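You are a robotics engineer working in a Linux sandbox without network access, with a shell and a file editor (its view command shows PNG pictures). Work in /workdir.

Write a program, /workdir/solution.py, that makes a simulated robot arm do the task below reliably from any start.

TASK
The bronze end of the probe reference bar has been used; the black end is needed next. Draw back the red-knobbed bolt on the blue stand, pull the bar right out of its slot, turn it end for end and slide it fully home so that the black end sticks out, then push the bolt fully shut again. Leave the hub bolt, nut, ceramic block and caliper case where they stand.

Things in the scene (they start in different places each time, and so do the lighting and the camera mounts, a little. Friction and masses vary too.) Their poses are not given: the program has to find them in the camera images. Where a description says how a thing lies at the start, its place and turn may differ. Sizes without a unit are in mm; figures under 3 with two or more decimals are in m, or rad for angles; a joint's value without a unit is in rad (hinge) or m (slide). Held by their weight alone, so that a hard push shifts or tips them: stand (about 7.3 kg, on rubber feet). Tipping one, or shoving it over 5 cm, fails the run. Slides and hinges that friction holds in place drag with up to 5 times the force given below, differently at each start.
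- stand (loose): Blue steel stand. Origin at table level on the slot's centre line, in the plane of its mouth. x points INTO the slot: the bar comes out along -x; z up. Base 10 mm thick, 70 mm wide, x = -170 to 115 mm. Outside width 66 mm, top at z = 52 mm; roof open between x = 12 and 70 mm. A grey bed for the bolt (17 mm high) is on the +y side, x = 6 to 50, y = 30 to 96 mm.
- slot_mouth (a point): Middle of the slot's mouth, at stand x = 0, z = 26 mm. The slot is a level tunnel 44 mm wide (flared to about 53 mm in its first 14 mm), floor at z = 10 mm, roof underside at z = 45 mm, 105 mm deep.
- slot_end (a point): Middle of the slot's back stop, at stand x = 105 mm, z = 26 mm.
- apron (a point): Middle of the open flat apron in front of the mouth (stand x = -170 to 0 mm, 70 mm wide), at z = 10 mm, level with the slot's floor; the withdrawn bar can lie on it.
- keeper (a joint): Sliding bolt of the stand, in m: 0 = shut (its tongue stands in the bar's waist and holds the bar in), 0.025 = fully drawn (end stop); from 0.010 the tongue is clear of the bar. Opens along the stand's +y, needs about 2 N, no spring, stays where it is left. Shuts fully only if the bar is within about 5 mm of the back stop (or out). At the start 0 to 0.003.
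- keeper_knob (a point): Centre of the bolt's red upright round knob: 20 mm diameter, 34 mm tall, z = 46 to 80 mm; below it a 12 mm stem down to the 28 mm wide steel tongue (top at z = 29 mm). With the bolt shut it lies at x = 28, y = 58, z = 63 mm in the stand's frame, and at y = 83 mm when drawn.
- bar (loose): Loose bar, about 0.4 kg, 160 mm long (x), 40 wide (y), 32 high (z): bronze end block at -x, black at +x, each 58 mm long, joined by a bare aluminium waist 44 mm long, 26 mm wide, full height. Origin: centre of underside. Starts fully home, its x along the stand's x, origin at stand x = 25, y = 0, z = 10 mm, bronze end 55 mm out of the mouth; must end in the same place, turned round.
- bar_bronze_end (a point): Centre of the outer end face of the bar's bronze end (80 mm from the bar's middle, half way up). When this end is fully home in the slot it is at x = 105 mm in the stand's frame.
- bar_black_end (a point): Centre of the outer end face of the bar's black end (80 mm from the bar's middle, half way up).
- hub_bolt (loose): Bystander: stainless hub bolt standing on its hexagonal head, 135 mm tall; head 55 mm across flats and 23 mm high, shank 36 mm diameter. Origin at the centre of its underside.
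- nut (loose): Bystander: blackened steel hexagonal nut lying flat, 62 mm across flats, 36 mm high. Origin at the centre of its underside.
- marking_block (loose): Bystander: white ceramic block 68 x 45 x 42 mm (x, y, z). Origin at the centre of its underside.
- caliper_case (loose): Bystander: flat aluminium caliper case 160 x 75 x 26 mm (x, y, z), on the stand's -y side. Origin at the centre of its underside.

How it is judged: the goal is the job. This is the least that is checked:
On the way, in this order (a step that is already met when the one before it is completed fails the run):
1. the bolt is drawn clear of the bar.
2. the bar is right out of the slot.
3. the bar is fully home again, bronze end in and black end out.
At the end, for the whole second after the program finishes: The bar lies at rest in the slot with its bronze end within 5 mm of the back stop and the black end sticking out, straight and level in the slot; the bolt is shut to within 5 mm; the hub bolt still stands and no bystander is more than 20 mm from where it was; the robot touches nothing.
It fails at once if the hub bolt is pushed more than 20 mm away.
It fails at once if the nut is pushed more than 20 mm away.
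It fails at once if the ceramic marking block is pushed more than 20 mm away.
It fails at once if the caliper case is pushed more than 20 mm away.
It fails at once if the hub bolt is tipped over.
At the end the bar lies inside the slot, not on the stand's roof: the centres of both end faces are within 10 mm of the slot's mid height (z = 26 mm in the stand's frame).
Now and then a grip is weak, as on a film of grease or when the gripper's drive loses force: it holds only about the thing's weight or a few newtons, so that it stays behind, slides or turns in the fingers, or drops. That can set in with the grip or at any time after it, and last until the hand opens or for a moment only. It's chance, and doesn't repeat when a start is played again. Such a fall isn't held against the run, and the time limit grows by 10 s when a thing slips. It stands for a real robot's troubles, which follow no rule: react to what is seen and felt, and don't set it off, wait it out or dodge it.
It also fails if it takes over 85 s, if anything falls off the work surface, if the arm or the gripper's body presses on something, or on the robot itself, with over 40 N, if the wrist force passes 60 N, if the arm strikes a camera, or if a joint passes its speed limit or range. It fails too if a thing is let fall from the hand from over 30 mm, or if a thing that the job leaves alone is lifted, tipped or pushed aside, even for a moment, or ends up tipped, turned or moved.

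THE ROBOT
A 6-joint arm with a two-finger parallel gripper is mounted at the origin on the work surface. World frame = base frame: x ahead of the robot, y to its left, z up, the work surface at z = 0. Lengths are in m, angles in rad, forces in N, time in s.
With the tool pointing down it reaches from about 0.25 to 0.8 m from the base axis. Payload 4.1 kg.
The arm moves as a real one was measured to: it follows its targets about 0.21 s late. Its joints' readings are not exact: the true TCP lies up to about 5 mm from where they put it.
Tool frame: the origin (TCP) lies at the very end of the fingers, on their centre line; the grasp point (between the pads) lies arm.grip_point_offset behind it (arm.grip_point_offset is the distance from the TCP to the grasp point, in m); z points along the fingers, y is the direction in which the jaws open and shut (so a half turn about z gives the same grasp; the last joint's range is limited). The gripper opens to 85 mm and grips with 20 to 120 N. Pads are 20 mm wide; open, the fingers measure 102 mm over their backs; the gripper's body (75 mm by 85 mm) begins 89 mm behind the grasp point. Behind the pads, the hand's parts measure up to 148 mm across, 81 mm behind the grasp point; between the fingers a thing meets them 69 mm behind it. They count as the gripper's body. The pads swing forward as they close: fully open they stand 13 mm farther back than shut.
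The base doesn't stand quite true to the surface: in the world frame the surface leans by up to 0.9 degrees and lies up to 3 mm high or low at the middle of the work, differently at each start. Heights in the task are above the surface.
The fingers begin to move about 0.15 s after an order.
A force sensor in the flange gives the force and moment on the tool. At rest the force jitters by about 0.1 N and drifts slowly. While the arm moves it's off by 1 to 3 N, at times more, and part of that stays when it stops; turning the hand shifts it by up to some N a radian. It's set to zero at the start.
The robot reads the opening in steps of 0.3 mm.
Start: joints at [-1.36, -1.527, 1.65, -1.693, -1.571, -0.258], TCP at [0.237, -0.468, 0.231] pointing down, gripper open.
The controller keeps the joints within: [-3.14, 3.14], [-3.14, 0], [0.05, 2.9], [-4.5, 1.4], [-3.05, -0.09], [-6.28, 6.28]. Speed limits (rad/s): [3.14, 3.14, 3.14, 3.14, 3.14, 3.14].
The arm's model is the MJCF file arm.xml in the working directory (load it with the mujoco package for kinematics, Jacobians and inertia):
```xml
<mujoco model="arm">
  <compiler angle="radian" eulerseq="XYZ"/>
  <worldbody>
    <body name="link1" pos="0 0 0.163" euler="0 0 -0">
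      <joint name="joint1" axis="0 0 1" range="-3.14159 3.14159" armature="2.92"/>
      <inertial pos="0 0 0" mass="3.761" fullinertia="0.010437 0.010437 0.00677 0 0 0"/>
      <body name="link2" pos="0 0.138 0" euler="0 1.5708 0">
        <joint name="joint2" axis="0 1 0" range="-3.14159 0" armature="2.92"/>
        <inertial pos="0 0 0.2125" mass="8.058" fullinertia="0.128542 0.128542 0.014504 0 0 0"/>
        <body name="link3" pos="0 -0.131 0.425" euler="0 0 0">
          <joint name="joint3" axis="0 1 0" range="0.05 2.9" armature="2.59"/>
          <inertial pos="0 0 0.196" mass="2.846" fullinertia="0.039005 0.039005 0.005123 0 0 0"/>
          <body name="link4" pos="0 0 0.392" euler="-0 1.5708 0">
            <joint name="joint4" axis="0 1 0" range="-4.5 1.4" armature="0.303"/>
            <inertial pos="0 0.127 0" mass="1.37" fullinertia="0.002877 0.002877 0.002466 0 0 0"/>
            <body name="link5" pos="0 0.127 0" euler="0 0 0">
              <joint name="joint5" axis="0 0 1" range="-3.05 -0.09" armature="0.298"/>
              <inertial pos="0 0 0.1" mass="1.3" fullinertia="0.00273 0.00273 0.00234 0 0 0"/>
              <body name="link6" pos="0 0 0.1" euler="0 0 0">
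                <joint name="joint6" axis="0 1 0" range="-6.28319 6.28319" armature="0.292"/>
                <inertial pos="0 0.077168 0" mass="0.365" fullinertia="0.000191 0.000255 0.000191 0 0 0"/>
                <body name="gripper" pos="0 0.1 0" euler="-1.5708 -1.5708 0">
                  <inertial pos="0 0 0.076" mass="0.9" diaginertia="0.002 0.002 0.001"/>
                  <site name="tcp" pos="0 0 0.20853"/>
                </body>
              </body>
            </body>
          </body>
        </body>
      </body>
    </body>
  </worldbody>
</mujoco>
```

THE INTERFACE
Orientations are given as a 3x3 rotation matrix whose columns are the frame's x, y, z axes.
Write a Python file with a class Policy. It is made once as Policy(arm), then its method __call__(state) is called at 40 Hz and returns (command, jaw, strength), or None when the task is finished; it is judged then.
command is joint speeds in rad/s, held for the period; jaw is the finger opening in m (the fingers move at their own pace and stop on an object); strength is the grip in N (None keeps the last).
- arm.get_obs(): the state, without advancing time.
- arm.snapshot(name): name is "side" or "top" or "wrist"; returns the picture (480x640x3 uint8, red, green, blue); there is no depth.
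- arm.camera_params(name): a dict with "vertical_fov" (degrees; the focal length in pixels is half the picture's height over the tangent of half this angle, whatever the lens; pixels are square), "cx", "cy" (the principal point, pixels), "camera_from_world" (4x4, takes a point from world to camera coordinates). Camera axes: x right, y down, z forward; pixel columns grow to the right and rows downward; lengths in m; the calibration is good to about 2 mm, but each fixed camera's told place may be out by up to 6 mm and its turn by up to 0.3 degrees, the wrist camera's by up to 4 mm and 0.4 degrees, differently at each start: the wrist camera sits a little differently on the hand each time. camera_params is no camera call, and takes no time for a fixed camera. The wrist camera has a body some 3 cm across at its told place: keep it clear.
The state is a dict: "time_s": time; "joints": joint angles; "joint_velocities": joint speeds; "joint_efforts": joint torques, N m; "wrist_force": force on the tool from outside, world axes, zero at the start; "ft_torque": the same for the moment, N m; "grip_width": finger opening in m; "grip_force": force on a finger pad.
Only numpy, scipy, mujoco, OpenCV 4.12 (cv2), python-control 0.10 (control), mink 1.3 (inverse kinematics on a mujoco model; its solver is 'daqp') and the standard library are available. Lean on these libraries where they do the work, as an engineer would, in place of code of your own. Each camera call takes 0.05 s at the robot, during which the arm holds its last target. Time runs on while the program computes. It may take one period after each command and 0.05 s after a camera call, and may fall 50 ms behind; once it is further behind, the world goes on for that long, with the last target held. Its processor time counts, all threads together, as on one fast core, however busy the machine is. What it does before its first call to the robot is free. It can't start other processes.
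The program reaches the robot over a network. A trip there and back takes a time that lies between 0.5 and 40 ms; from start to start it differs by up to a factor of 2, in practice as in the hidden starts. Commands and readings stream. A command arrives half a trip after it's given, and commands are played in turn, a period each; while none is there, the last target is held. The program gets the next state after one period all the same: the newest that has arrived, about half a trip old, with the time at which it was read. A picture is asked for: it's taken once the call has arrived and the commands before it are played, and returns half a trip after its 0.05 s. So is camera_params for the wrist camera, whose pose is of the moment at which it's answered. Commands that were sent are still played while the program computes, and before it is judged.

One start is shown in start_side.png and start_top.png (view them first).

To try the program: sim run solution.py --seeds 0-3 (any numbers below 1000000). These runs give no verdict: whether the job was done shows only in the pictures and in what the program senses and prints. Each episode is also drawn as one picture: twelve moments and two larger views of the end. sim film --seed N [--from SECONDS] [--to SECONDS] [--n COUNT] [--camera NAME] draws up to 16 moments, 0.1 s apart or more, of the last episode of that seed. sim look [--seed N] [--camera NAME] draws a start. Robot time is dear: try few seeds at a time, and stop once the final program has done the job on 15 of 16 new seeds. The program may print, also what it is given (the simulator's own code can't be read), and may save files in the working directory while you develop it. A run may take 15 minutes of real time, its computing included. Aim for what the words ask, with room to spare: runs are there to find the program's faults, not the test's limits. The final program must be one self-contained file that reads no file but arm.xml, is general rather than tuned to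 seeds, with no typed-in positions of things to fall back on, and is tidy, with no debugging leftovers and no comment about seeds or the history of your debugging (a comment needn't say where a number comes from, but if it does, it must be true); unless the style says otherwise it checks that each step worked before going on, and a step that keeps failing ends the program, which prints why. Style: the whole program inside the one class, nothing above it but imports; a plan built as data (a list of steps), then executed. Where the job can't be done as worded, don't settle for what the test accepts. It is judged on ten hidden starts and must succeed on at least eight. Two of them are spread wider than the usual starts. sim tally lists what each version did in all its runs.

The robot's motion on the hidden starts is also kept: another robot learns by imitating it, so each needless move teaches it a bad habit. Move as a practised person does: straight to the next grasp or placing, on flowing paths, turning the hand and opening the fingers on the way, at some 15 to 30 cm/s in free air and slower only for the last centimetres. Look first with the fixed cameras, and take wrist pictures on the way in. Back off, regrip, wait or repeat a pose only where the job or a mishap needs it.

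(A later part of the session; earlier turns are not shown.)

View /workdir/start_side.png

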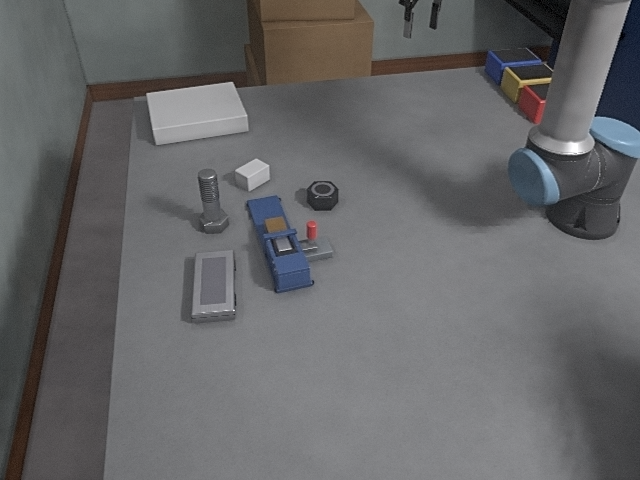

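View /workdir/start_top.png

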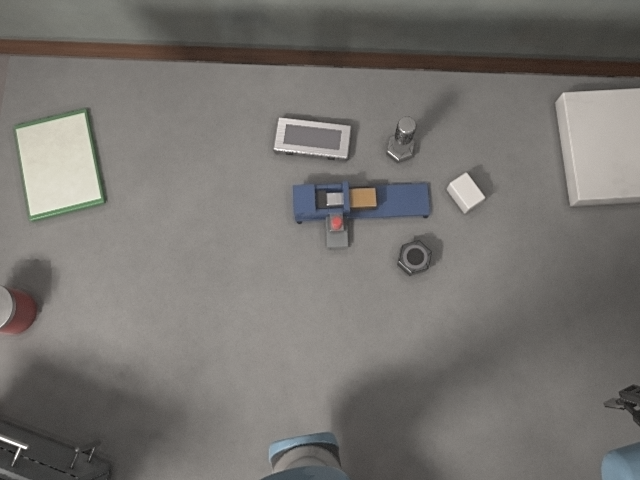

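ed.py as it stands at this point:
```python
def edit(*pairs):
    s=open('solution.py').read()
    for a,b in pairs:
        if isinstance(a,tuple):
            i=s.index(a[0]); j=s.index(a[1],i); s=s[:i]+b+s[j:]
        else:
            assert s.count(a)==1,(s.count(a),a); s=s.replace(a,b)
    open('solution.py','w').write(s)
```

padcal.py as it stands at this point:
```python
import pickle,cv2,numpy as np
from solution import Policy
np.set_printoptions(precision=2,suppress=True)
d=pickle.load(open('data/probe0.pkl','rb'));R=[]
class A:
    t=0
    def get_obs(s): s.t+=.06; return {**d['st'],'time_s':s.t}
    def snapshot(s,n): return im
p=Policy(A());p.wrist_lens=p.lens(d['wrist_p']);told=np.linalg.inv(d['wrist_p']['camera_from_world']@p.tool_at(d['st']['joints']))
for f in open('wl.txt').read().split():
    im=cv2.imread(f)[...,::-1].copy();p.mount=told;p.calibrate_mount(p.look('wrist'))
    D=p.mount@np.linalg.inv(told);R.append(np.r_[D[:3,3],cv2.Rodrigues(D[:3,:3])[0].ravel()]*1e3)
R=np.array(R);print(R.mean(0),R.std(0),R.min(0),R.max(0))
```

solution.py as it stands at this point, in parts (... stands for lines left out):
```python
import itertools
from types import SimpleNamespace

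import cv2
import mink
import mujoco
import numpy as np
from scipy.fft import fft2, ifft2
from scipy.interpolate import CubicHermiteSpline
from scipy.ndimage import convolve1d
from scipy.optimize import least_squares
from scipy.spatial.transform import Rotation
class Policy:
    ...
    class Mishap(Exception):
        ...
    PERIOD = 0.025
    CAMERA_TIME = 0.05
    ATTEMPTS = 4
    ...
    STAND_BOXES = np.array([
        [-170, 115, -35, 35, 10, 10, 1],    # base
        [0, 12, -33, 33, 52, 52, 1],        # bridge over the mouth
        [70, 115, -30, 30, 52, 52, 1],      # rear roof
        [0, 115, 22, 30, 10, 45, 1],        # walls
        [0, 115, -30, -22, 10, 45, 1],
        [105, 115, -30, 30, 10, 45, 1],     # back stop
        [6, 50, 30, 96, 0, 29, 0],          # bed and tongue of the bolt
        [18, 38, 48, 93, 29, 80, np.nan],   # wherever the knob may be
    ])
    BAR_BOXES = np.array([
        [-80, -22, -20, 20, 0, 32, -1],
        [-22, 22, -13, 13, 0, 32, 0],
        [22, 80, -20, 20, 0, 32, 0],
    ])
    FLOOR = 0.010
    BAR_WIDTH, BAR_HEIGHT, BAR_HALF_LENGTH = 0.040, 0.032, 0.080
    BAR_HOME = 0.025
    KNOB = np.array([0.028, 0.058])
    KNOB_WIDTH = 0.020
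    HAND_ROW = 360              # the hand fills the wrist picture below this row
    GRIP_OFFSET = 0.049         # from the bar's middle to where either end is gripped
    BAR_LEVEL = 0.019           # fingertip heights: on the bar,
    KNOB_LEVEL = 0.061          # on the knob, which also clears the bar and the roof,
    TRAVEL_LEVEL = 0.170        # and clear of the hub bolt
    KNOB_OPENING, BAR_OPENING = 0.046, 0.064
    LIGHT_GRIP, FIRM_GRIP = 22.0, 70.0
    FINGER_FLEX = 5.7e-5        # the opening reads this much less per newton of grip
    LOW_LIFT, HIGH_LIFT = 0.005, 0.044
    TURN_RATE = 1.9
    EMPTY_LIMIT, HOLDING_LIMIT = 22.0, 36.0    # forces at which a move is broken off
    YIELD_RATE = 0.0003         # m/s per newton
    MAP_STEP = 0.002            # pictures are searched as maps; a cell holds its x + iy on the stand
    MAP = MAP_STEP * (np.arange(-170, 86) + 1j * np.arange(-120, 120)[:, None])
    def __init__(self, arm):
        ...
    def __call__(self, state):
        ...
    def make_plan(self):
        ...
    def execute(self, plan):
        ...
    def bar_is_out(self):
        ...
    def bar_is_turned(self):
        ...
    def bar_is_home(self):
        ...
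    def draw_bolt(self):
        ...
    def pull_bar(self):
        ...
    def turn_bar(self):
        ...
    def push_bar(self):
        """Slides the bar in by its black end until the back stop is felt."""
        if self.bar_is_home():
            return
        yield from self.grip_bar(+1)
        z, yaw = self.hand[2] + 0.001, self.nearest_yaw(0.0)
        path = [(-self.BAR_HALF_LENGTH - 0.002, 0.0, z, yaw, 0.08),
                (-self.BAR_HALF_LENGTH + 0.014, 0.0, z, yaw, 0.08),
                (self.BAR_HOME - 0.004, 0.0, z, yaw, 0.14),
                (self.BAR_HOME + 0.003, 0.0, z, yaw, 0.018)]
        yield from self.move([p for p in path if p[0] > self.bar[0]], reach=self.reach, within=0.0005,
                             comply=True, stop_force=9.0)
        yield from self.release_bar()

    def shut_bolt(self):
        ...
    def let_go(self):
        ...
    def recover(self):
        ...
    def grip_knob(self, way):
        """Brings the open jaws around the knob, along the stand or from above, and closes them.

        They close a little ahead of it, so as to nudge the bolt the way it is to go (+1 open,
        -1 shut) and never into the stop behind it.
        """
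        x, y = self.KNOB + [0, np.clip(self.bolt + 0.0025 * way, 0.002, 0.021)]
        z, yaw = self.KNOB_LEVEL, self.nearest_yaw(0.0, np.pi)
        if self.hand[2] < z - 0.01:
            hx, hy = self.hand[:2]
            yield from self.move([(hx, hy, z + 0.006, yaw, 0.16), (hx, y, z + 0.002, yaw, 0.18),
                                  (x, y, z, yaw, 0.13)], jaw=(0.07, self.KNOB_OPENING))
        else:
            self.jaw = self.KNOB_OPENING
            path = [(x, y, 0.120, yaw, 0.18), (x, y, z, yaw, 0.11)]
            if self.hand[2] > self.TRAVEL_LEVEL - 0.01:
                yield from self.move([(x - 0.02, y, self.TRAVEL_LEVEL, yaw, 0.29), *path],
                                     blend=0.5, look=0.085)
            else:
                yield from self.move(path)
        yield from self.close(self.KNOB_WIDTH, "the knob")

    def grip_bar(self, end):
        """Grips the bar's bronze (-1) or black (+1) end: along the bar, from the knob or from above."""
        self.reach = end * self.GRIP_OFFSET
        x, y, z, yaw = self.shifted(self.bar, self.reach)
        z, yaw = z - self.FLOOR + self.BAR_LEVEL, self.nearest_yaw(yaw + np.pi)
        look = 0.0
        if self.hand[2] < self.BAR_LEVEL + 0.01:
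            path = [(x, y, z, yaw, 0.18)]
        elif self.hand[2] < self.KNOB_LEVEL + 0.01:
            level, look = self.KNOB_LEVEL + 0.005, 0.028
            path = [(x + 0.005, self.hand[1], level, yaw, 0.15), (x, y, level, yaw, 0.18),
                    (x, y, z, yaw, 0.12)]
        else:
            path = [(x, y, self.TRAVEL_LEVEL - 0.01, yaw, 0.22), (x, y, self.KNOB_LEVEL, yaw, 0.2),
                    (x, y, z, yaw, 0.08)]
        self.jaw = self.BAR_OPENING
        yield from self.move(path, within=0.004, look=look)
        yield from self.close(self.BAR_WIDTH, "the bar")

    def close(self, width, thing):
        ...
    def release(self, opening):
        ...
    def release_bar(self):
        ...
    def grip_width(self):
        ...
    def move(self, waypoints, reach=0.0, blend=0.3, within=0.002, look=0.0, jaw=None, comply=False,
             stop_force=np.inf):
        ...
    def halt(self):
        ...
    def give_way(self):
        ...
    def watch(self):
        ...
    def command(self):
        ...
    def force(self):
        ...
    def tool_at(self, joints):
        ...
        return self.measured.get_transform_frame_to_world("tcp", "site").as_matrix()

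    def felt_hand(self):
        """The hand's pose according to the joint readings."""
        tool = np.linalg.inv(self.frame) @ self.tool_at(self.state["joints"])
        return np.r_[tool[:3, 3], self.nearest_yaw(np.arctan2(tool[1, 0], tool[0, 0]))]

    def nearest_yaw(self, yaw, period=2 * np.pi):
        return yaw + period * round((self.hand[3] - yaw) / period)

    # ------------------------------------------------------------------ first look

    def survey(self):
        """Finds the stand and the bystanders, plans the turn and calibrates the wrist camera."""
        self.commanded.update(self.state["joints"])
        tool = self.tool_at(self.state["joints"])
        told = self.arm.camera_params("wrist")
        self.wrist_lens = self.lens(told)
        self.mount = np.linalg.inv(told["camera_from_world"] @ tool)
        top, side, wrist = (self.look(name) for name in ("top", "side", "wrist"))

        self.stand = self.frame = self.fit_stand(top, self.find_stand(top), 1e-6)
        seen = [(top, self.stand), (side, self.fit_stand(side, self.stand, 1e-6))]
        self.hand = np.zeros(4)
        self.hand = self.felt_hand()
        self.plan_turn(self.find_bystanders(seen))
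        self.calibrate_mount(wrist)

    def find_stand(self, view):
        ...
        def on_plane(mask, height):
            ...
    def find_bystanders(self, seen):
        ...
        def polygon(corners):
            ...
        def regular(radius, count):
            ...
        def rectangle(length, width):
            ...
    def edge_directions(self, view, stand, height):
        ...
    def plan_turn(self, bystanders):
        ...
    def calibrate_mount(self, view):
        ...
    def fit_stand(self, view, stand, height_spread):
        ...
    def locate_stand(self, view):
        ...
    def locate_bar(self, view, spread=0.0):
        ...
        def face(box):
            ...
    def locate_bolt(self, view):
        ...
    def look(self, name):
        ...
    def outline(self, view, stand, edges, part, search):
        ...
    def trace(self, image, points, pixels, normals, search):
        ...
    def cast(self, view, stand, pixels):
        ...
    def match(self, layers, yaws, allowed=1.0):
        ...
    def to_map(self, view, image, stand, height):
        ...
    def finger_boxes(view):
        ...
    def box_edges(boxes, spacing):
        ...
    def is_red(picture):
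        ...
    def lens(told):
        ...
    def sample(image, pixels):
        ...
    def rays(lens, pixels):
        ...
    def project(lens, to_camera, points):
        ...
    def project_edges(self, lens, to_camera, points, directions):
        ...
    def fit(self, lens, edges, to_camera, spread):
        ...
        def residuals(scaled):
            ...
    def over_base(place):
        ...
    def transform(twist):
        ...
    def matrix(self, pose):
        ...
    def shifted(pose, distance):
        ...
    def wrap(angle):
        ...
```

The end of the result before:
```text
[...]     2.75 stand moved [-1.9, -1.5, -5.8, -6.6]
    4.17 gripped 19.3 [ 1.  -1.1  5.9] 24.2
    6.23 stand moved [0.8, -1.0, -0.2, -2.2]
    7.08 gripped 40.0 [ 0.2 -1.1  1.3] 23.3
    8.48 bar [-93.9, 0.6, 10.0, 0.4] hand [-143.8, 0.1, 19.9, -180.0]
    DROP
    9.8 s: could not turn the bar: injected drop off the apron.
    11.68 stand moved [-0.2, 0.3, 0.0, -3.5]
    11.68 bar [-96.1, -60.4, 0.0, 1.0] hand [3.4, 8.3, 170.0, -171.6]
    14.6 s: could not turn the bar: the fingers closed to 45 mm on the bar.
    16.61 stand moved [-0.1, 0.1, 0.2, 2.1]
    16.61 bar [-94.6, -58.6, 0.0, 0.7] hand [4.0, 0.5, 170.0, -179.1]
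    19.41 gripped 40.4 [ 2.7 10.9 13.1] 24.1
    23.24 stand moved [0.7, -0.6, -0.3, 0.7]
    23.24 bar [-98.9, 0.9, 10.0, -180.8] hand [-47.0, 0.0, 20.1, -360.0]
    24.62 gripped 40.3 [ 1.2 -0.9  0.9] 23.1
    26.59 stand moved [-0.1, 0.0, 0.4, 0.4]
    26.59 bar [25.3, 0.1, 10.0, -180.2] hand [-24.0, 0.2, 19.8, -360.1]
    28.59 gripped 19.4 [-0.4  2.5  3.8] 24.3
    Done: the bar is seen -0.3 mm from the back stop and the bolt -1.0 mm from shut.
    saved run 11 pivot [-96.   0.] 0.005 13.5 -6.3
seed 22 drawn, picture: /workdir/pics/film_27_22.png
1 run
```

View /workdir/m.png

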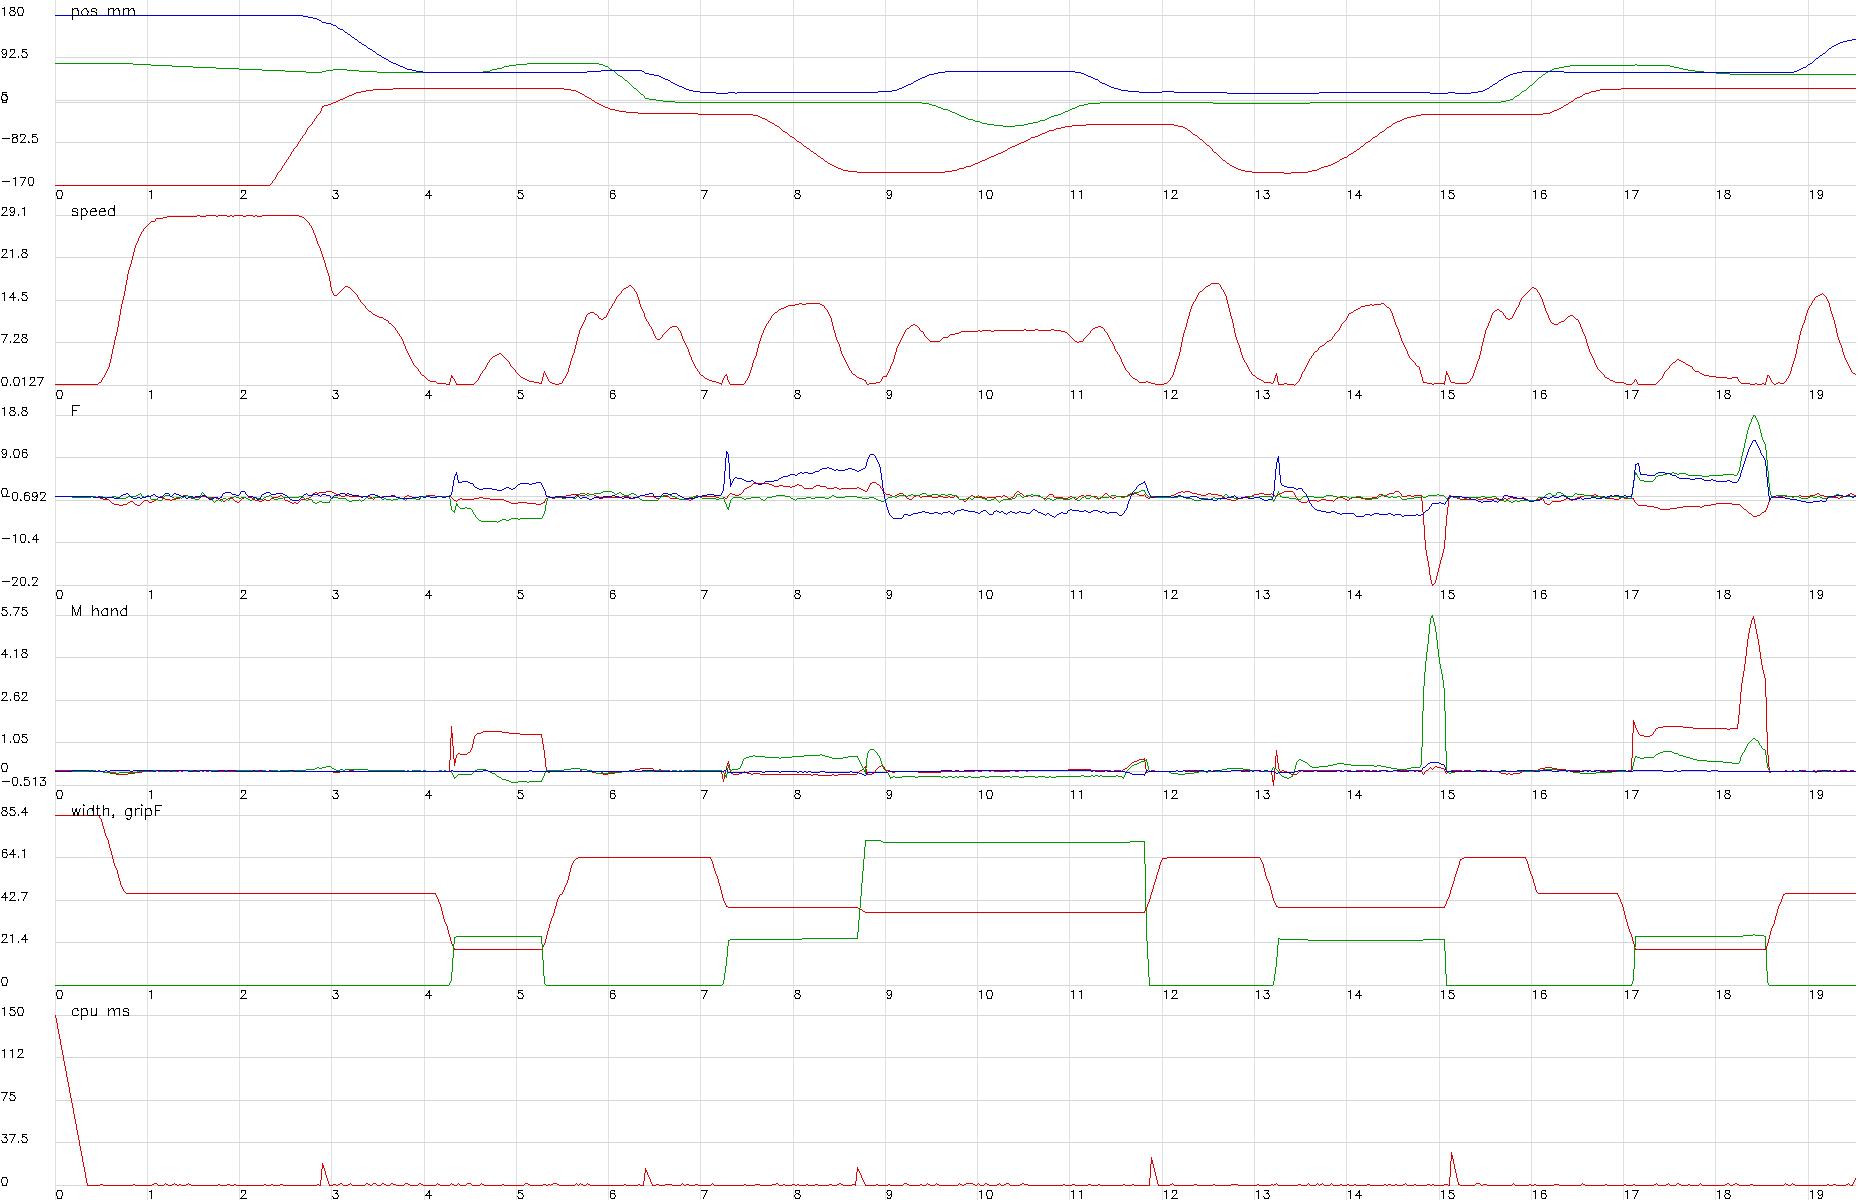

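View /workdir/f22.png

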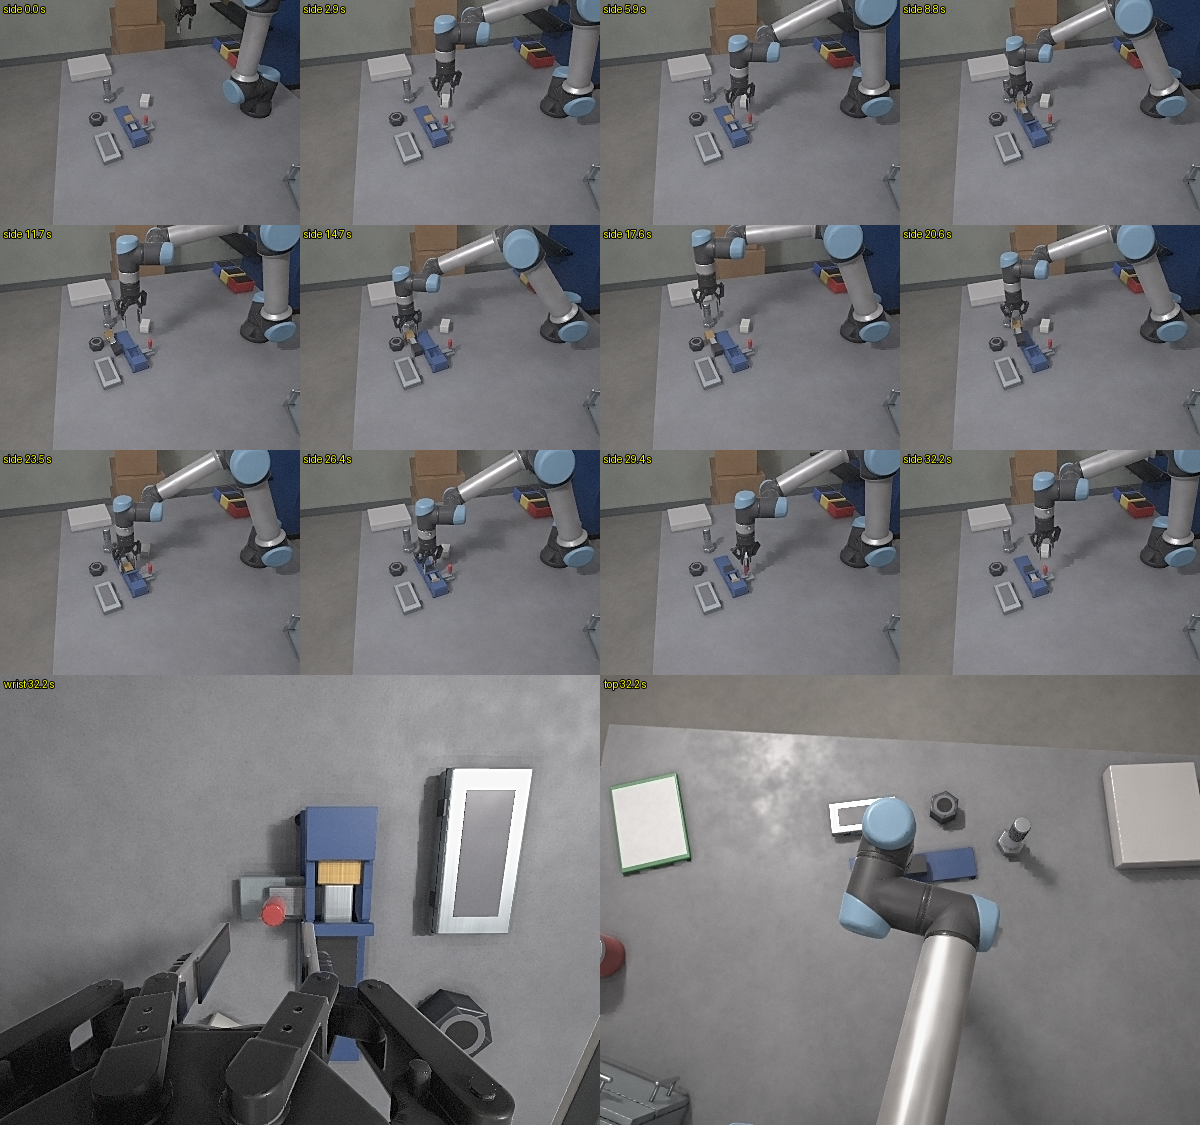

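```bash
cd /workdir; python - <<'E'
from ed import edit
edit(
("import itertools\n","import itertools\nfrom contextlib import suppress\n"),
("self.nearest_yaw(0.0, np.pi)","self.nearest_yaw(np.pi if way > 0 else 0.0)"),
('''    def nearest_yaw(self, yaw, period=2 * np.pi):
        return yaw + period * round((self.hand[3] - yaw) / period)
''','''    def nearest_yaw(self, yaw):
        return self.hand[3] + self.wrap(yaw - self.hand[3])
'''),
("(hx, y, z + 0.002, yaw, 0.18)","(x - 0.040, y, z + 0.002, yaw, 0.18)"),
("(x + 0.005, self.hand[1], level, yaw, 0.15)","(self.KNOB[0] - 0.034, self.hand[1], level, yaw, 0.15)"),
("z, yaw = z - self.FLOOR + self.BAR_LEVEL, self","z, yaw = self.BAR_LEVEL - (self.FLOOR - z) / 2, self"),
("[p for p in path if p[0] > self.bar[0]]","[p for p in path if p[0] > self.bar[0] - 0.004]"),
('''        seen = [(top, self.stand), (side, self.fit_stand(side, self.stand, 1e-6))]
''','''        seen = [(top, self.stand)]
        with suppress(self.Mishap):     # the top camera will do alone
            seen.append((side, self.fit_stand(side, self.stand, 1e-6)))
'''),
("        self.calibrate_mount(wrist)\n","        with suppress(self.Mishap):     # failing this, the told mount is used\n            self.calibrate_mount(wrist)\n"),
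)
E
for s in $(seq 200 259); do sim look --seed $s --camera top; done | awk '{print $2}' > tl.txt; for i in 1 2 3 4 5 6 $(seq 9 38); do echo pics/look_$i.png; done >> tl.txt
python - <<'E'
import pickle,cv2,numpy as np
from solution import Policy
d=pickle.load(open('data/probe0.pkl','rb'))
class A:
    def get_obs(s): return d['st']
    def snapshot(s,n): return im
    def camera_params(s,n): return d['top_p']
p=Policy(A());R=[]
for f in open('tl.txt').read().split():
    im=cv2.imread(f)[...,::-1].copy();v=p.look('top')
    try:
        S0=p.find_stand(v);S=p.fit_stand(v,S0,1e-6)
        g=np.array([[x,y,.01] for x in np.linspace(-.16,-.07,10) for y in(-.02,0,.02)]);t=p.sample(v.tint,p.project(v.lens,v.from_world@S,g)[None])
        p.hand=np.array([0,0,0,-3.]);by=p.find_bystanders([(v,S)]);p.plan_turn(by)
        R.append([*S[:2,3],np.arctan2(S[1,0],S[0,0]),np.linalg.norm((S-S0)[:2,3])*1e3,t.min(),p.is_red(v.picture[100:400,100:550]).sum(),p.room*1e3,p.lift])
    except p.Mishap as e: print(f,e)
np.set_printoptions(precision=3,suppress=True);R=np.array(R);print(len(R));print(np.percentile(R,[0,3,10,50,100],axis=0))
E
cat solution.py; awk 'length>110' solution.py | wc -l
```

```text
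96
[[  0.481  -0.142   0.895   1.125   0.08   87.      4.68    0.005]
 [  0.489  -0.094   0.942   2.116   0.115  94.85    6.898   0.005]
 [  0.498  -0.068   1.045   2.495   0.13   99.      8.216   0.005]
 [  0.58    0.032   1.452   3.831   0.17  114.     13.538   0.005]
 [  0.709   0.249   2.221   5.866   0.226 156.     13.538   0.044]]
import itertools
from contextlib import suppress
from types import SimpleNamespace

import cv2
import mink
import mujoco
import numpy as np
from scipy.fft import fft2, ifft2
from scipy.interpolate import CubicHermiteSpline
from scipy.ndimage import convolve1d
from scipy.optimize import least_squares
from scipy.spatial.transform import Rotation


class Policy:
    """Turns the probe reference bar end for end in its stand.

    The hand draws the bolt, pulls the bar out by its bronze end and swings it round just above
    the apron, slides along it to the black end, pushes it home and shuts the bolt.

    A pose is (x, y, z, yaw) in the stand's frame. The hand points down, and its yaw is that of
    the tool's x axis, the side that carries the wrist camera. Units are m, rad, N and s.
    """

    class Mishap(Exception):
        """Something seen or felt shows that the current step has gone wrong."""

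    PERIOD = 0.025
    CAMERA_TIME = 0.05
    ATTEMPTS = 4

    # Boxes: x, y and z ranges in mm, then the tint (1 blue, 0 grey, -1 bronze, nan unknown).
    # The stand's sides are shaded and show little colour, so its traced parts are top faces only.
    STAND_BOXES = np.array([
        [-170, 115, -35, 35, 10, 10, 1],    # base
        [0, 12, -33, 33, 52, 52, 1],        # bridge over the mouth
        [70, 115, -30, 30, 52, 52, 1],      # rear roof
        [0, 115, 22, 30, 10, 45, 1],        # walls
        [0, 115, -30, -22, 10, 45, 1],
        [105, 115, -30, 30, 10, 45, 1],     # back stop
        [6, 50, 30, 96, 0, 29, 0],          # bed and tongue of the bolt
        [18, 38, 48, 93, 29, 80, np.nan],   # wherever the knob may be
    ])
    BAR_BOXES = np.array([
        [-80, -22, -20, 20, 0, 32, -1],
        [-22, 22, -13, 13, 0, 32, 0],
        [22, 80, -20, 20, 0, 32, 0],
    ])
    FLOOR = 0.010
    BAR_WIDTH, BAR_HEIGHT, BAR_HALF_LENGTH = 0.040, 0.032, 0.080
    BAR_HOME = 0.025
    KNOB = np.array([0.028, 0.058])
    KNOB_WIDTH = 0.020
    HAND_ROW = 360              # the hand fills the wrist picture below this row

    GRIP_OFFSET = 0.049         # from the bar's middle to where either end is gripped
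    BAR_LEVEL = 0.019           # fingertip heights: on the bar,
    KNOB_LEVEL = 0.061          # on the knob, which also clears the bar and the roof,
    TRAVEL_LEVEL = 0.170        # and clear of the hub bolt
    KNOB_OPENING, BAR_OPENING = 0.046, 0.064
    LIGHT_GRIP, FIRM_GRIP = 22.0, 70.0
    FINGER_FLEX = 5.7e-5        # the opening reads this much less per newton of grip
    LOW_LIFT, HIGH_LIFT = 0.005, 0.044
    TURN_RATE = 1.9
    EMPTY_LIMIT, HOLDING_LIMIT = 22.0, 36.0    # forces at which a move is broken off
    YIELD_RATE = 0.0003         # m/s per newton

    MAP_STEP = 0.002            # pictures are searched as maps; a cell holds its x + iy on the stand
    MAP = MAP_STEP * (np.arange(-170, 86) + 1j * np.arange(-120, 120)[:, None])

    def __init__(self, arm):
        cv2.setNumThreads(1)
        self.arm = arm
        model = mujoco.MjModel.from_xml_path("arm.xml")
        self.commanded = mink.Configuration(model)
        self.measured = mink.Configuration(model)
        self.task = mink.FrameTask("tcp", "site", position_cost=1.0, orientation_cost=1.0)
        self.limits = [mink.ConfigurationLimit(model),
                       mink.VelocityLimit(model, {f"joint{i}": 2.6 for i in range(1, 7)})]
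        self.stand_edges = self.box_edges(self.STAND_BOXES[:3], 0.005)
        self.bar_edges = self.box_edges(self.BAR_BOXES, 0.003)

        self.state = None
        self.forces = []
        self.zero_force = np.zeros(3)
        self.jaw, self.strength = 0.085, self.LIGHT_GRIP
        self.held_width = None      # width of what the fingers hold
        self.reach = 0.0            # the held bar's middle, along the tool's x axis

        self.stand = None           # best estimate of world <- stand
        self.frame = None           # the same, eased in so that corrections don't jerk the arm
        self.hand = None            # commanded pose of the hand
        self.mount = None           # tool <- wrist camera
        self.bar = np.array([self.BAR_HOME, 0.0, self.FLOOR, 0.0])
        self.bolt = 0.0015
        self.program = self.execute(self.make_plan())

    def __call__(self, state):
        self.state = state
        self.forces = self.forces[-3:] + [state["wrist_force"]]
        return next(self.program, None)

    # ------------------------------------------------------------------ plan

    def make_plan(self):
        """The steps, each as (name, action, check that it worked)."""
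        return [
            ("draw the bolt", self.draw_bolt, lambda: self.bolt > 0.018),
            ("pull the bar out", self.pull_bar, self.bar_is_out),
            ("turn the bar", self.turn_bar, self.bar_is_turned),
            ("slide the bar home", self.push_bar, self.bar_is_home),
            ("shut the bolt", self.shut_bolt, lambda: self.bolt < 0.003),
        ]

    def execute(self, plan):
        try:
            self.survey()
        except self.Mishap as mishap:
            print(f"Stopped before moving: {mishap}.")
            return
        for name, action, worked in plan:
            lost = False
            for _ in range(self.ATTEMPTS):
                try:
                    if lost:
                        yield from self.recover()
                    yield from action()
                    if worked():
                        break
                    lost, reason = False, "it fell short"
                except self.Mishap as mishap:
                    lost, reason = True, str(mishap)
                    yield from self.let_go()
                print(f"{self.state['time_s']:.1f} s: could not {name}: {reason}.")
            else:
                print(f"Stopped: could not {name} in {self.ATTEMPTS} attempts: {reason}.")
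                return
        print(f"Done: the bar is seen {1000 * (self.BAR_HOME - self.bar[0]):.1f} mm from the back "
              f"stop and the bolt {1000 * self.bolt:.1f} mm from shut.")

    def bar_is_out(self):
        return self.bar[0] < -self.BAR_HALF_LENGTH - 0.004

    def bar_is_turned(self):
        return abs(self.wrap(self.bar[3] - np.pi)) < 0.08 and abs(self.bar[1]) < 0.008

    def bar_is_home(self):
        return self.bar_is_turned() and self.bar[0] > self.BAR_HOME - 0.003

    # ------------------------------------------------------------------ steps

    def draw_bolt(self):
        yield from self.grip_knob(+1)
        x, _, z, yaw = self.hand
        yield from self.move([(x, self.KNOB[1] + 0.023, z, yaw, 0.07)])
        self.bolt = self.felt_hand()[1] - self.KNOB[1]
        yield from self.release(self.KNOB_OPENING)

    def pull_bar(self):
        if self.bar_is_out():
            return
        yield from self.grip_bar(-1)
        _, _, z, yaw = self.hand
        yield from self.move([(self.pivot[0], 0.0, z + 0.001, self.nearest_yaw(np.pi), 0.14)],
                             reach=self.reach, comply=True)
        self.strength = self.FIRM_GRIP
        view = self.look("wrist")
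        self.locate_bar(view)
        self.reach = (np.linalg.solve(view.tool, self.stand) @ [*self.bar[:3], 1])[0]
        if abs(self.reach + self.GRIP_OFFSET) > 0.006 or not self.bar_is_out():
            yield from self.release(self.BAR_OPENING)

    def turn_bar(self):
        """Swings the bar about its middle, so that its weight stays over the apron."""
        if self.held_width is None:
            if self.bar_is_turned():
                return
            yield from self.grip_bar(-1)
            self.strength = self.FIRM_GRIP
        x, y, z, start = self.shifted(self.hand, self.reach)
        (px, py), end = self.pivot, self.end_yaw
        down = z + self.FLOOR - self.bar[2]
        up = down + (self.lift if self.bar[2] == self.FLOOR else self.HIGH_LIFT)
        ease = np.clip((end - start) / 2, -0.3, 0.3)
        yield from self.move(
            [(x, y, up, start, 0.12), (px, py, up, start + ease, 0.08), (px, py, up, end - ease, 0.08),
             (px, 0.0, up, end, 0.08), (px, 0.0, down + self.LOW_LIFT, end, 0.12), (px, 0.0, down, end, 0.04)],
            reach=self.reach, blend=0.4)
        yield from self.release_bar()

    def push_bar(self):
        """Slides the bar in by its black end until the back stop is felt."""
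        if self.bar_is_home():
            return
        yield from self.grip_bar(+1)
        z, yaw = self.hand[2] + 0.001, self.nearest_yaw(0.0)
        path = [(-self.BAR_HALF_LENGTH - 0.002, 0.0, z, yaw, 0.08),
                (-self.BAR_HALF_LENGTH + 0.014, 0.0, z, yaw, 0.08),
                (self.BAR_HOME - 0.004, 0.0, z, yaw, 0.14),
                (self.BAR_HOME + 0.003, 0.0, z, yaw, 0.018)]
        yield from self.move([p for p in path if p[0] > self.bar[0] - 0.004], reach=self.reach, within=0.0005,
                             comply=True, stop_force=9.0)
        yield from self.release_bar()

    def shut_bolt(self):
        yield from self.grip_knob(-1)
        x, y, z, yaw = self.hand
        path = [(x, self.KNOB[1] + 0.005, z, yaw, 0.06), (x, self.KNOB[1] - 0.004, z, yaw, 0.012)]
        yield from self.move([p for p in path if p[1] < y], within=0.0005, stop_force=13.0)
        self.bolt = self.felt_hand()[1] - self.KNOB[1]
        yield from self.release(self.KNOB_OPENING)
        yield from self.move([(*self.hand[:2], z + 0.07, yaw, 0.17)])
        self.locate_bolt(self.look("wrist"))

    def let_go(self):
        """After a mishap: stops, lowers the bar if it was being carried, and opens the hand."""
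        carried = self.strength == self.FIRM_GRIP
        self.held_width = None
        yield from self.halt()
        if carried and self.hand[2] > self.BAR_LEVEL + 0.010:
            try:
                yield from self.move([(*self.hand[:2], self.BAR_LEVEL + 0.003, self.hand[3], 0.05)])
            except self.Mishap:
                yield from self.halt()
        yield from self.release(self.BAR_OPENING if self.jaw == 0 else self.jaw)

    def recover(self):
        """Rises, and finds the stand, the bar and the bolt afresh."""
        x, y, _, yaw = self.hand
        overview = self.shifted((-0.055, 0.0, self.TRAVEL_LEVEL, yaw), -0.06)
        yield from self.move([(x, y, self.TRAVEL_LEVEL - 0.01, yaw, 0.22), (*overview, 0.22)])
        view = self.look("wrist")
        self.locate_stand(view)
        self.locate_bar(view, spread=np.pi / 2)
        self.locate_bolt(view)

    # ------------------------------------------------------------------ gripping

    def grip_knob(self, way):
        """Brings the open jaws around the knob, along the stand or from above, and closes them.

        They close a little ahead of it, so as to nudge the bolt the way it is to go (+1 open,
        -1 shut) and never into the stop behind it.
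        """
        x, y = self.KNOB + [0, np.clip(self.bolt + 0.0025 * way, 0.002, 0.021)]
        z, yaw = self.KNOB_LEVEL, self.nearest_yaw(np.pi if way > 0 else 0.0)
        if self.hand[2] < z - 0.01:
            hx, hy = self.hand[:2]
            yield from self.move([(hx, hy, z + 0.006, yaw, 0.16), (x - 0.040, y, z + 0.002, yaw, 0.18),
                                  (x, y, z, yaw, 0.13)], jaw=(0.07, self.KNOB_OPENING))
        else:
            self.jaw = self.KNOB_OPENING
            path = [(x, y, 0.120, yaw, 0.18), (x, y, z, yaw, 0.11)]
            if self.hand[2] > self.TRAVEL_LEVEL - 0.01:
                yield from self.move([(x - 0.02, y, self.TRAVEL_LEVEL, yaw, 0.29), *path],
                                     blend=0.5, look=0.085)
            else:
                yield from self.move(path)
        yield from self.close(self.KNOB_WIDTH, "the knob")

    def grip_bar(self, end):
        """Grips the bar's bronze (-1) or black (+1) end: along the bar, from the knob or from above."""
        self.reach = end * self.GRIP_OFFSET
        x, y, z, yaw = self.shifted(self.bar, self.reach)
        z, yaw = self.BAR_LEVEL - (self.FLOOR - z) / 2, self.nearest_yaw(yaw + np.pi)
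        look = 0.0
        if self.hand[2] < self.BAR_LEVEL + 0.01:
            path = [(x, y, z, yaw, 0.18)]
        elif self.hand[2] < self.KNOB_LEVEL + 0.01:
            level, look = self.KNOB_LEVEL + 0.005, 0.028
            path = [(self.KNOB[0] - 0.034, self.hand[1], level, yaw, 0.15), (x, y, level, yaw, 0.18),
                    (x, y, z, yaw, 0.12)]
        else:
            path = [(x, y, self.TRAVEL_LEVEL - 0.01, yaw, 0.22), (x, y, self.KNOB_LEVEL, yaw, 0.2),
                    (x, y, z, yaw, 0.08)]
        self.jaw = self.BAR_OPENING
        yield from self.move(path, within=0.004, look=look)
        yield from self.close(self.BAR_WIDTH, "the bar")

    def close(self, width, thing):
        self.zero_force = np.mean(self.forces, axis=0)
        self.jaw, self.strength = 0.0, self.LIGHT_GRIP
        widths = []
        for tick in range(60):
            self.hand = self.hand + self.give_way()
            yield self.command()
            widths.append(self.grip_width())
            if tick > 10 and np.ptp(widths[-3:]) < 0.0004 and np.linalg.norm(self.force()) < 18:
                break
        if abs(widths[-1] - width) > 0.004:
            raise self.Mishap(f"the fingers closed to {1000 * widths[-1]:.0f} mm on {thing}")
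        self.held_width = widths[-1]

    def release(self, opening):
        """Opens the jaws and waits until they have parted."""
        clear = min(self.grip_width() + 0.005, opening - 0.002)
        self.jaw, self.held_width = opening, None
        for _ in range(40):
            if self.state["grip_width"] > clear:
                break
            yield self.command()
        self.strength, self.zero_force = self.LIGHT_GRIP, self.forces[-1]

    def release_bar(self):
        """Lets the bar go and sees where it lies."""
        x, y, _, yaw = self.shifted(self.hand, self.reach)
        self.bar = np.array([x, y, self.FLOOR, yaw + np.pi])
        yield from self.release(self.BAR_OPENING)
        view = self.look("wrist")
        self.locate_stand(view)
        self.locate_bar(view)
        # If the picture agrees that it lies in line with the hand, that line is the more exact.
        tool = np.linalg.solve(self.stand, view.tool)
        ahead, aside, _ = (self.bar[:3] - tool[:3, 3]) @ tool[:3, :3]
        yaw = np.arctan2(tool[1, 0], tool[0, 0]) + np.pi
        if abs(aside) < 0.003 and abs(self.wrap(self.bar[3] - yaw)) < 0.035:
            self.bar = np.r_[tool[:2, 3] + ahead * tool[:2, 0], self.bar[2], yaw]

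    def grip_width(self):
        return self.state["grip_width"] + self.FINGER_FLEX * self.state["grip_force"]

    # ------------------------------------------------------------------ motion
< truncated lines 330-528 >
...width / 2
        lines = np.array([  # the ends of each edge, and a way to its brighter side
            [(0.01, -half, -0.060), (0.01, -half, -0.013), (1, 0, 0)],
            [(0.01, -half, -0.013), (-0.01, -half, -0.013), (0, 1, 0)],
            [(-0.01, -half, -0.013), (-0.01, -half, -0.060), (-1, 0, 0)],
            [(0.01, half, -0.013), (0.01, half, -0.055), (0, -1, 0)]])
        points = np.linspace(lines[:, 0], lines[:, 1], 22)[1:-1].reshape(-1, 3)
        directions = np.tile(lines[:, 1] - lines[:, 0], (20, 1)) / 20
        brighter = points + 0.001 * np.tile(lines[:, 2], (20, 1))
        brightness = view.picture.mean(axis=2, dtype=np.float32)
        brightness /= np.median(brightness[:240])
        told = self.mount
        for search in (16, 3):
            from_tool = np.linalg.inv(self.mount)
            pixels, normals = self.project_edges(view.lens, from_tool, points, directions)
            normals *= np.sign(np.sum((self.project(view.lens, from_tool, brighter) - pixels) * normals,
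                                      axis=1, keepdims=True))
            edges = self.trace(brightness, points, pixels, normals, search)
            error = self.fit(view.lens, edges, lambda e: np.linalg.inv(told @ self.transform(e)),
                             [0.003, 0.003, 0.003, 0.002, 0.002, 0.002])
            self.mount = told @ self.transform(error)

    # ------------------------------------------------------------------ finding things

    def fit_stand(self, view, stand, height_spread):
        """The level pose near `stand` at which the stand's outline fits the picture."""
        guess = stand
        for search in (22, 4, 2):
            edges = self.outline(view, stand, self.stand_edges, np.eye(4), search)
            error = self.fit(view.lens, edges, lambda e: view.from_world @ guess @ self.matrix(e),
                             [0.02, 0.02, height_spread, 0.02])
            stand = guess @ self.matrix(error)
        return stand

    def locate_stand(self, view):
        self.stand = self.fit_stand(view, self.stand, 0.003)

    def locate_bar(self, view, spread=0.0):
        """Finds the bar anywhere near the stand, within `spread` of lying in line with the hand."""
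        height = self.FLOOR + self.BAR_HEIGHT
        visible = np.ones(view.tint.shape, np.float32)
        visible[self.HAND_ROW:] = 0
        for boxes, frame in ((self.STAND_BOXES[1:3], self.stand), (self.finger_boxes(view), view.tool)):
            for box in boxes:
                corners = np.array(list(itertools.product(*box[:6].reshape(3, 2) / 1000)))
                hull = cv2.convexHull(self.project(view.lens, view.from_world @ frame, corners).astype(np.int32))
                cv2.fillConvexPoly(visible, hull, 0)
        tint, visible = (self.to_map(view, image, self.stand, height) for image in (view.tint, visible))
        bronze = visible * np.where(tint < -0.12, 1.0, -1.0)
        grey = visible * np.where(abs(tint) > 0.08, -1.0, 0.3 * self.over_base(self.MAP))

        def face(box):
            return (np.arange(box[0] + 1, box[1], 2)[:, None]
                    + 1j * np.arange(box[2] + 1, box[3], 2)).ravel() / 1000

        faces = [face(box) for box in self.BAR_BOXES]
        score, place, yaw = self.match([(bronze, faces[0], None), (grey, np.r_[faces[1], faces[2]], None)],
                                       self.hand[3] + np.pi + np.arange(-spread, spread + 0.01, 0.07))
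        if score < 80:
            raise self.Mishap("the bar is not to be seen")
        guess = np.array([place.real, place.imag, self.FLOOR * self.over_base(place), yaw])
        self.bar, level = guess, np.array([1, 1, 0, 1])
        for search in (10, 2):
            try:
                edges = self.outline(view, self.stand, self.bar_edges, self.matrix(self.bar), search)
            except self.Mishap:
                return      # with the outline hidden by the hand, the matched pose stands
            self.bar = guess + level * self.fit(
                view.lens, edges, lambda e: view.from_world @ self.stand @ self.matrix(guess + level * e),
                [0.003, 0.003, 0.003, 0.005 + 0.02 * spread])

    def locate_bolt(self, view):
        """Finds the travel at which both rims of the knob fall on red, if the knob is in view."""
        angles = np.linspace(0, 2 * np.pi, 16, endpoint=False)
        rims = np.array([[self.KNOB[0] + r * np.cos(a), self.KNOB[1] + r * np.sin(a), z]
                         for a in angles for r in (0.007, 0.009) for z in (0.048, 0.079)])
        travels = np.arange(-0.004, 0.029, 0.0005)
        points = (rims + travels[:, None, None] * [0, 1, 0]).reshape(-1, 3)
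        pixels = self.project(view.lens, view.from_world @ self.stand, points)
        share = self.is_red(self.sample(view.picture, pixels.reshape(len(travels), -1, 2))).mean(axis=1)
        if share.max() > 0.8:
            self.bolt = travels[share > share.max() - 0.05].mean()

    # ------------------------------------------------------------------ picture tools

    def look(self, name):
        """A picture with its camera's pose, its chroma and its tint (the chroma per brightness).

        Both are positive for blue and negative for bronze.
        """
        before = self.arm.get_obs()
        view = SimpleNamespace(picture=cv2.GaussianBlur(self.arm.snapshot(name), (3, 3), 0), tool=None)
        if name == "wrist":
            self.state = after = self.arm.get_obs()
            joints = CubicHermiteSpline(*zip(*[(s["time_s"], s["joints"], s["joint_velocities"])
                                               for s in (before, after)]))
            view.tool = self.tool_at(joints(after["time_s"] - self.CAMERA_TIME))
            view.width = after["grip_width"]
            view.lens, view.from_world = self.wrist_lens, np.linalg.inv(view.tool @ self.mount)
        else:
            told = self.arm.camera_params(name)
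            view.lens, view.from_world = self.lens(told), np.array(told["camera_from_world"])
        table = np.median(view.picture[60:300:6, 40:600:6].reshape(-1, 3), axis=0).astype(np.float32)
        red, blue = view.picture[..., 0] / table[0], view.picture[..., 2] / table[2]
        view.chroma = (blue - red) / 2
        view.tint = (blue - red) / (blue + red + 0.2)
        return view

    def outline(self, view, stand, edges, part, search):
        """Traces those edges of a part (at pose `part` on the stand) that divide two tints."""
        points, directions = edges
        from_part = view.from_world @ stand @ part
        pixels, normals = self.project_edges(view.lens, from_part, points, directions)
        last_row = 476 if view.tool is None else self.HAND_ROW
        inside = np.all((pixels > 3) & (pixels < [636, last_row]), axis=1)
        points, pixels, normals = points[inside], pixels[inside], normals[inside]
        offsets = np.array([0.1, -0.1, 3, -3])[:, None, None]
        depths, tints = self.cast(view, stand, (pixels + offsets * normals).reshape(-1, 2))
        depths, tints = depths.reshape(4, -1), tints.reshape(4, -1)
        rise = tints[0] - tints[1]
        unhidden = depths[:2].min(axis=0) > points @ from_part[2, :3] + from_part[2, 3] - 0.002
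        keep = unhidden & (abs(rise) > 0) & (rise == tints[2] - tints[3])
        if keep.sum() < 8:
            raise self.Mishap("too little of an outline is in view")
        return self.trace(view.chroma, points[keep], pixels[keep],
                          normals[keep] * np.sign(rise[keep, None]), search)

    def trace(self, image, points, pixels, normals, search):
        """Finds where the image rises along each normal, near the shift that suits all edges best."""
        slack = min(search, 4)
        span = int(1.5 * search) + slack + 2
        profiles = self.sample(image, pixels[:, None] + normals[:, None] * np.arange(-span - 1, span + 2)[:, None])
        slopes = profiles[:, 2:] - profiles[:, :-2]
        rows = np.arange(len(points))
        shifts = np.mgrid[-search:search + 1, -search:search + 1].reshape(2, -1).T * (search > slack)
        columns = np.rint(shifts @ normals.T).astype(int) + span
        expected = columns[np.clip(slopes, 0, 0.15)[rows, columns].sum(axis=1).argmax()]
        near = abs(np.arange(2 * span + 1) - expected[:, None]) <= slack
        peak = np.where(near, slopes, -np.inf).argmax(axis=1)
        a, b, c = (slopes[rows, peak + k] for k in (-1, 0, 1))
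        offsets = peak - span + np.clip(0.5 * (c - a) / np.maximum(2 * b - a - c, 1e-6), -1, 1)
        found = b > 0.015
        if found.mean() < 0.4:
            raise self.Mishap("an outline is not where it should be")
        return points[found], normals[found], (pixels + normals * offsets[:, None])[found]

    def cast(self, view, stand, pixels):
        """The depth and tint of the modelled thing that each pixel shows."""
        groups = [(self.STAND_BOXES, stand), (self.BAR_BOXES, stand @ self.matrix(self.bar))]
        if view.tool is not None:
            groups.append((self.finger_boxes(view), view.tool))
        rays = self.rays(view.lens, pixels)
        depths, tints = [np.full(len(rays), 9.0)], [0.0]
        for boxes, frame in groups:
            camera = np.linalg.inv(view.from_world @ frame)
            scale = 1 / (camera[:3, :3] @ rays.T + 1e-12)
            for box in boxes:
                low, high = (box[:6].reshape(3, 2).T / 1000 - camera[:3, 3])[:, :, None] * scale
                enter, leave = np.minimum(low, high).max(axis=0), np.maximum(low, high).min(axis=0)
                depths.append(np.where(enter <= leave, enter, np.inf))
                tints.append(box[6])
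        return np.min(depths, axis=0), np.array(tints)[np.argmin(depths, axis=0)]

    def match(self, layers, yaws, allowed=1.0):
        """The best (score, place, yaw) of a pattern on maps; places are complex, x + iy.

        A layer is (map, points, weights): the weights are the points' edge directions on a map
        of edge directions, or None on a plain map.
        """
        spectra = [fft2(field.astype(np.complex64)) for field, _, _ in layers]
        results = []
        for yaw in yaws:
            total = 0
            for spectrum, (_, points, weights) in zip(spectra, layers):
                cells = np.rint(points * np.exp(1j * yaw) / self.MAP_STEP)
                pattern = np.zeros_like(spectrum)
                np.add.at(pattern, (cells.imag.astype(int), cells.real.astype(int)),
                          1 if weights is None else weights * np.exp(2j * yaw))
                total = total + spectrum * fft2(pattern).conj()
            scores = cv2.GaussianBlur(ifft2(total).real, (3, 3), 0) * allowed
            results.append((scores.max(), self.MAP.flat[scores.argmax()], yaw))
        return max(results, key=lambda result: result[0])

    def to_map(self, view, image, stand, height):
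        """Redraws an image on a level plane of the stand's frame."""
        focal, cx, cy = view.lens
        step, corner = self.MAP_STEP, self.MAP[0, 0]
        cells = [[step, 0, corner.real], [0, step, corner.imag], [0, 0, height], [0, 0, 1]]
        homography = np.array([[focal, 0, cx], [0, focal, cy], [0, 0, 1]]) @ (view.from_world @ stand)[:3] @ cells
        return cv2.warpPerspective(image, homography, self.MAP.shape[::-1],
                                   flags=cv2.WARP_INVERSE_MAP | cv2.INTER_LINEAR)

    # ------------------------------------------------------------------ geometry

    @staticmethod
    def finger_boxes(view):
        """Generous boxes round the fingers and their knuckles, in the tool's frame."""
        gap = 500 * view.width - 2
        return np.array([box for side in (-1, 1) for box in (
            [-12, 12, *sorted([side * gap, side * 75]), -110, 0, np.nan],
            [-40, 14, *sorted([side * gap * 0.6, side * 90]), -110, -80, np.nan])])

    @staticmethod
    def box_edges(boxes, spacing):
        """Points along the edges of the boxes' top faces, and those edges' directions."""
        points, directions = [], []
        for box, axis in itertools.product(boxes, (0, 1)):
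            ranges = [box[0:2] / 1000, box[2:4] / 1000, box[5:6] / 1000]
            ranges[axis] = np.arange(ranges[axis][0] + spacing / 2, ranges[axis][1], spacing)
            for point in itertools.product(*ranges):
                points.append(point)
                directions.append(np.eye(3)[axis] * 0.001)
        return np.array(points), np.array(directions)

    @staticmethod
    def is_red(picture):
        red, green, blue = np.moveaxis(picture.astype(np.float32), -1, 0)
        return (red > 1.2 * green + 5) & (red - green > 2.5 * (green - blue))

    @staticmethod
    def lens(told):
        return np.array([240 / np.tan(np.radians(told["vertical_fov"]) / 2), told["cx"], told["cy"]])

    @staticmethod
    def sample(image, pixels):
        return cv2.remap(image, pixels.astype(np.float32), None, cv2.INTER_LINEAR,
                         borderMode=cv2.BORDER_REPLICATE)

    @staticmethod
    def rays(lens, pixels):
        return np.c_[(pixels - lens[1:]) / lens[0], np.ones(len(pixels))]

    @staticmethod
    def project(lens, to_camera, points):
        points = points @ to_camera[:3, :3].T + to_camera[:3, 3]
        return points[:, :2] / points[:, 2:] * lens[0] + lens[1:]

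    def project_edges(self, lens, to_camera, points, directions):
        pixels = self.project(lens, to_camera, points)
        normals = (self.project(lens, to_camera, points + directions) - pixels)[:, ::-1] * [1, -1]
        return pixels, normals / np.linalg.norm(normals, axis=1, keepdims=True)

    def fit(self, lens, edges, to_camera, spread):
        """The pose error, expected within about `spread`, that lays the edges on their traces."""
        points, normals, pixels = edges

        def residuals(scaled):
            misses = self.project(lens, to_camera(scaled * spread), points) - pixels
            return np.r_[np.sum(misses * normals, axis=1), scaled]

        rough = least_squares(residuals, np.zeros(len(spread)), method="lm").x
        return spread * least_squares(residuals, rough, loss="soft_l1", f_scale=0.6, max_nfev=12).x

    @staticmethod
    def over_base(place):
        return (abs(place.imag) < 0.035) & (place.real > -0.170) & (place.real < 0.115)

    @staticmethod
    def transform(twist):
        """The 4x4 matrix of a shift and a rotation vector."""
        result = np.eye(4)
        result[:3, 3], result[:3, :3] = twist[:3], cv2.Rodrigues(np.array(twist[3:], float))[0]
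        return result

    def matrix(self, pose):
        return self.transform((*pose[:3], 0.0, 0.0, pose[3]))

    @staticmethod
    def shifted(pose, distance):
        """The pose moved along its own x axis."""
        return np.array(pose) + distance * np.array([np.cos(pose[3]), np.sin(pose[3]), 0.0, 0.0])

    @staticmethod
    def wrap(angle):
        return (angle + np.pi) % (2 * np.pi) - np.pi
4
```

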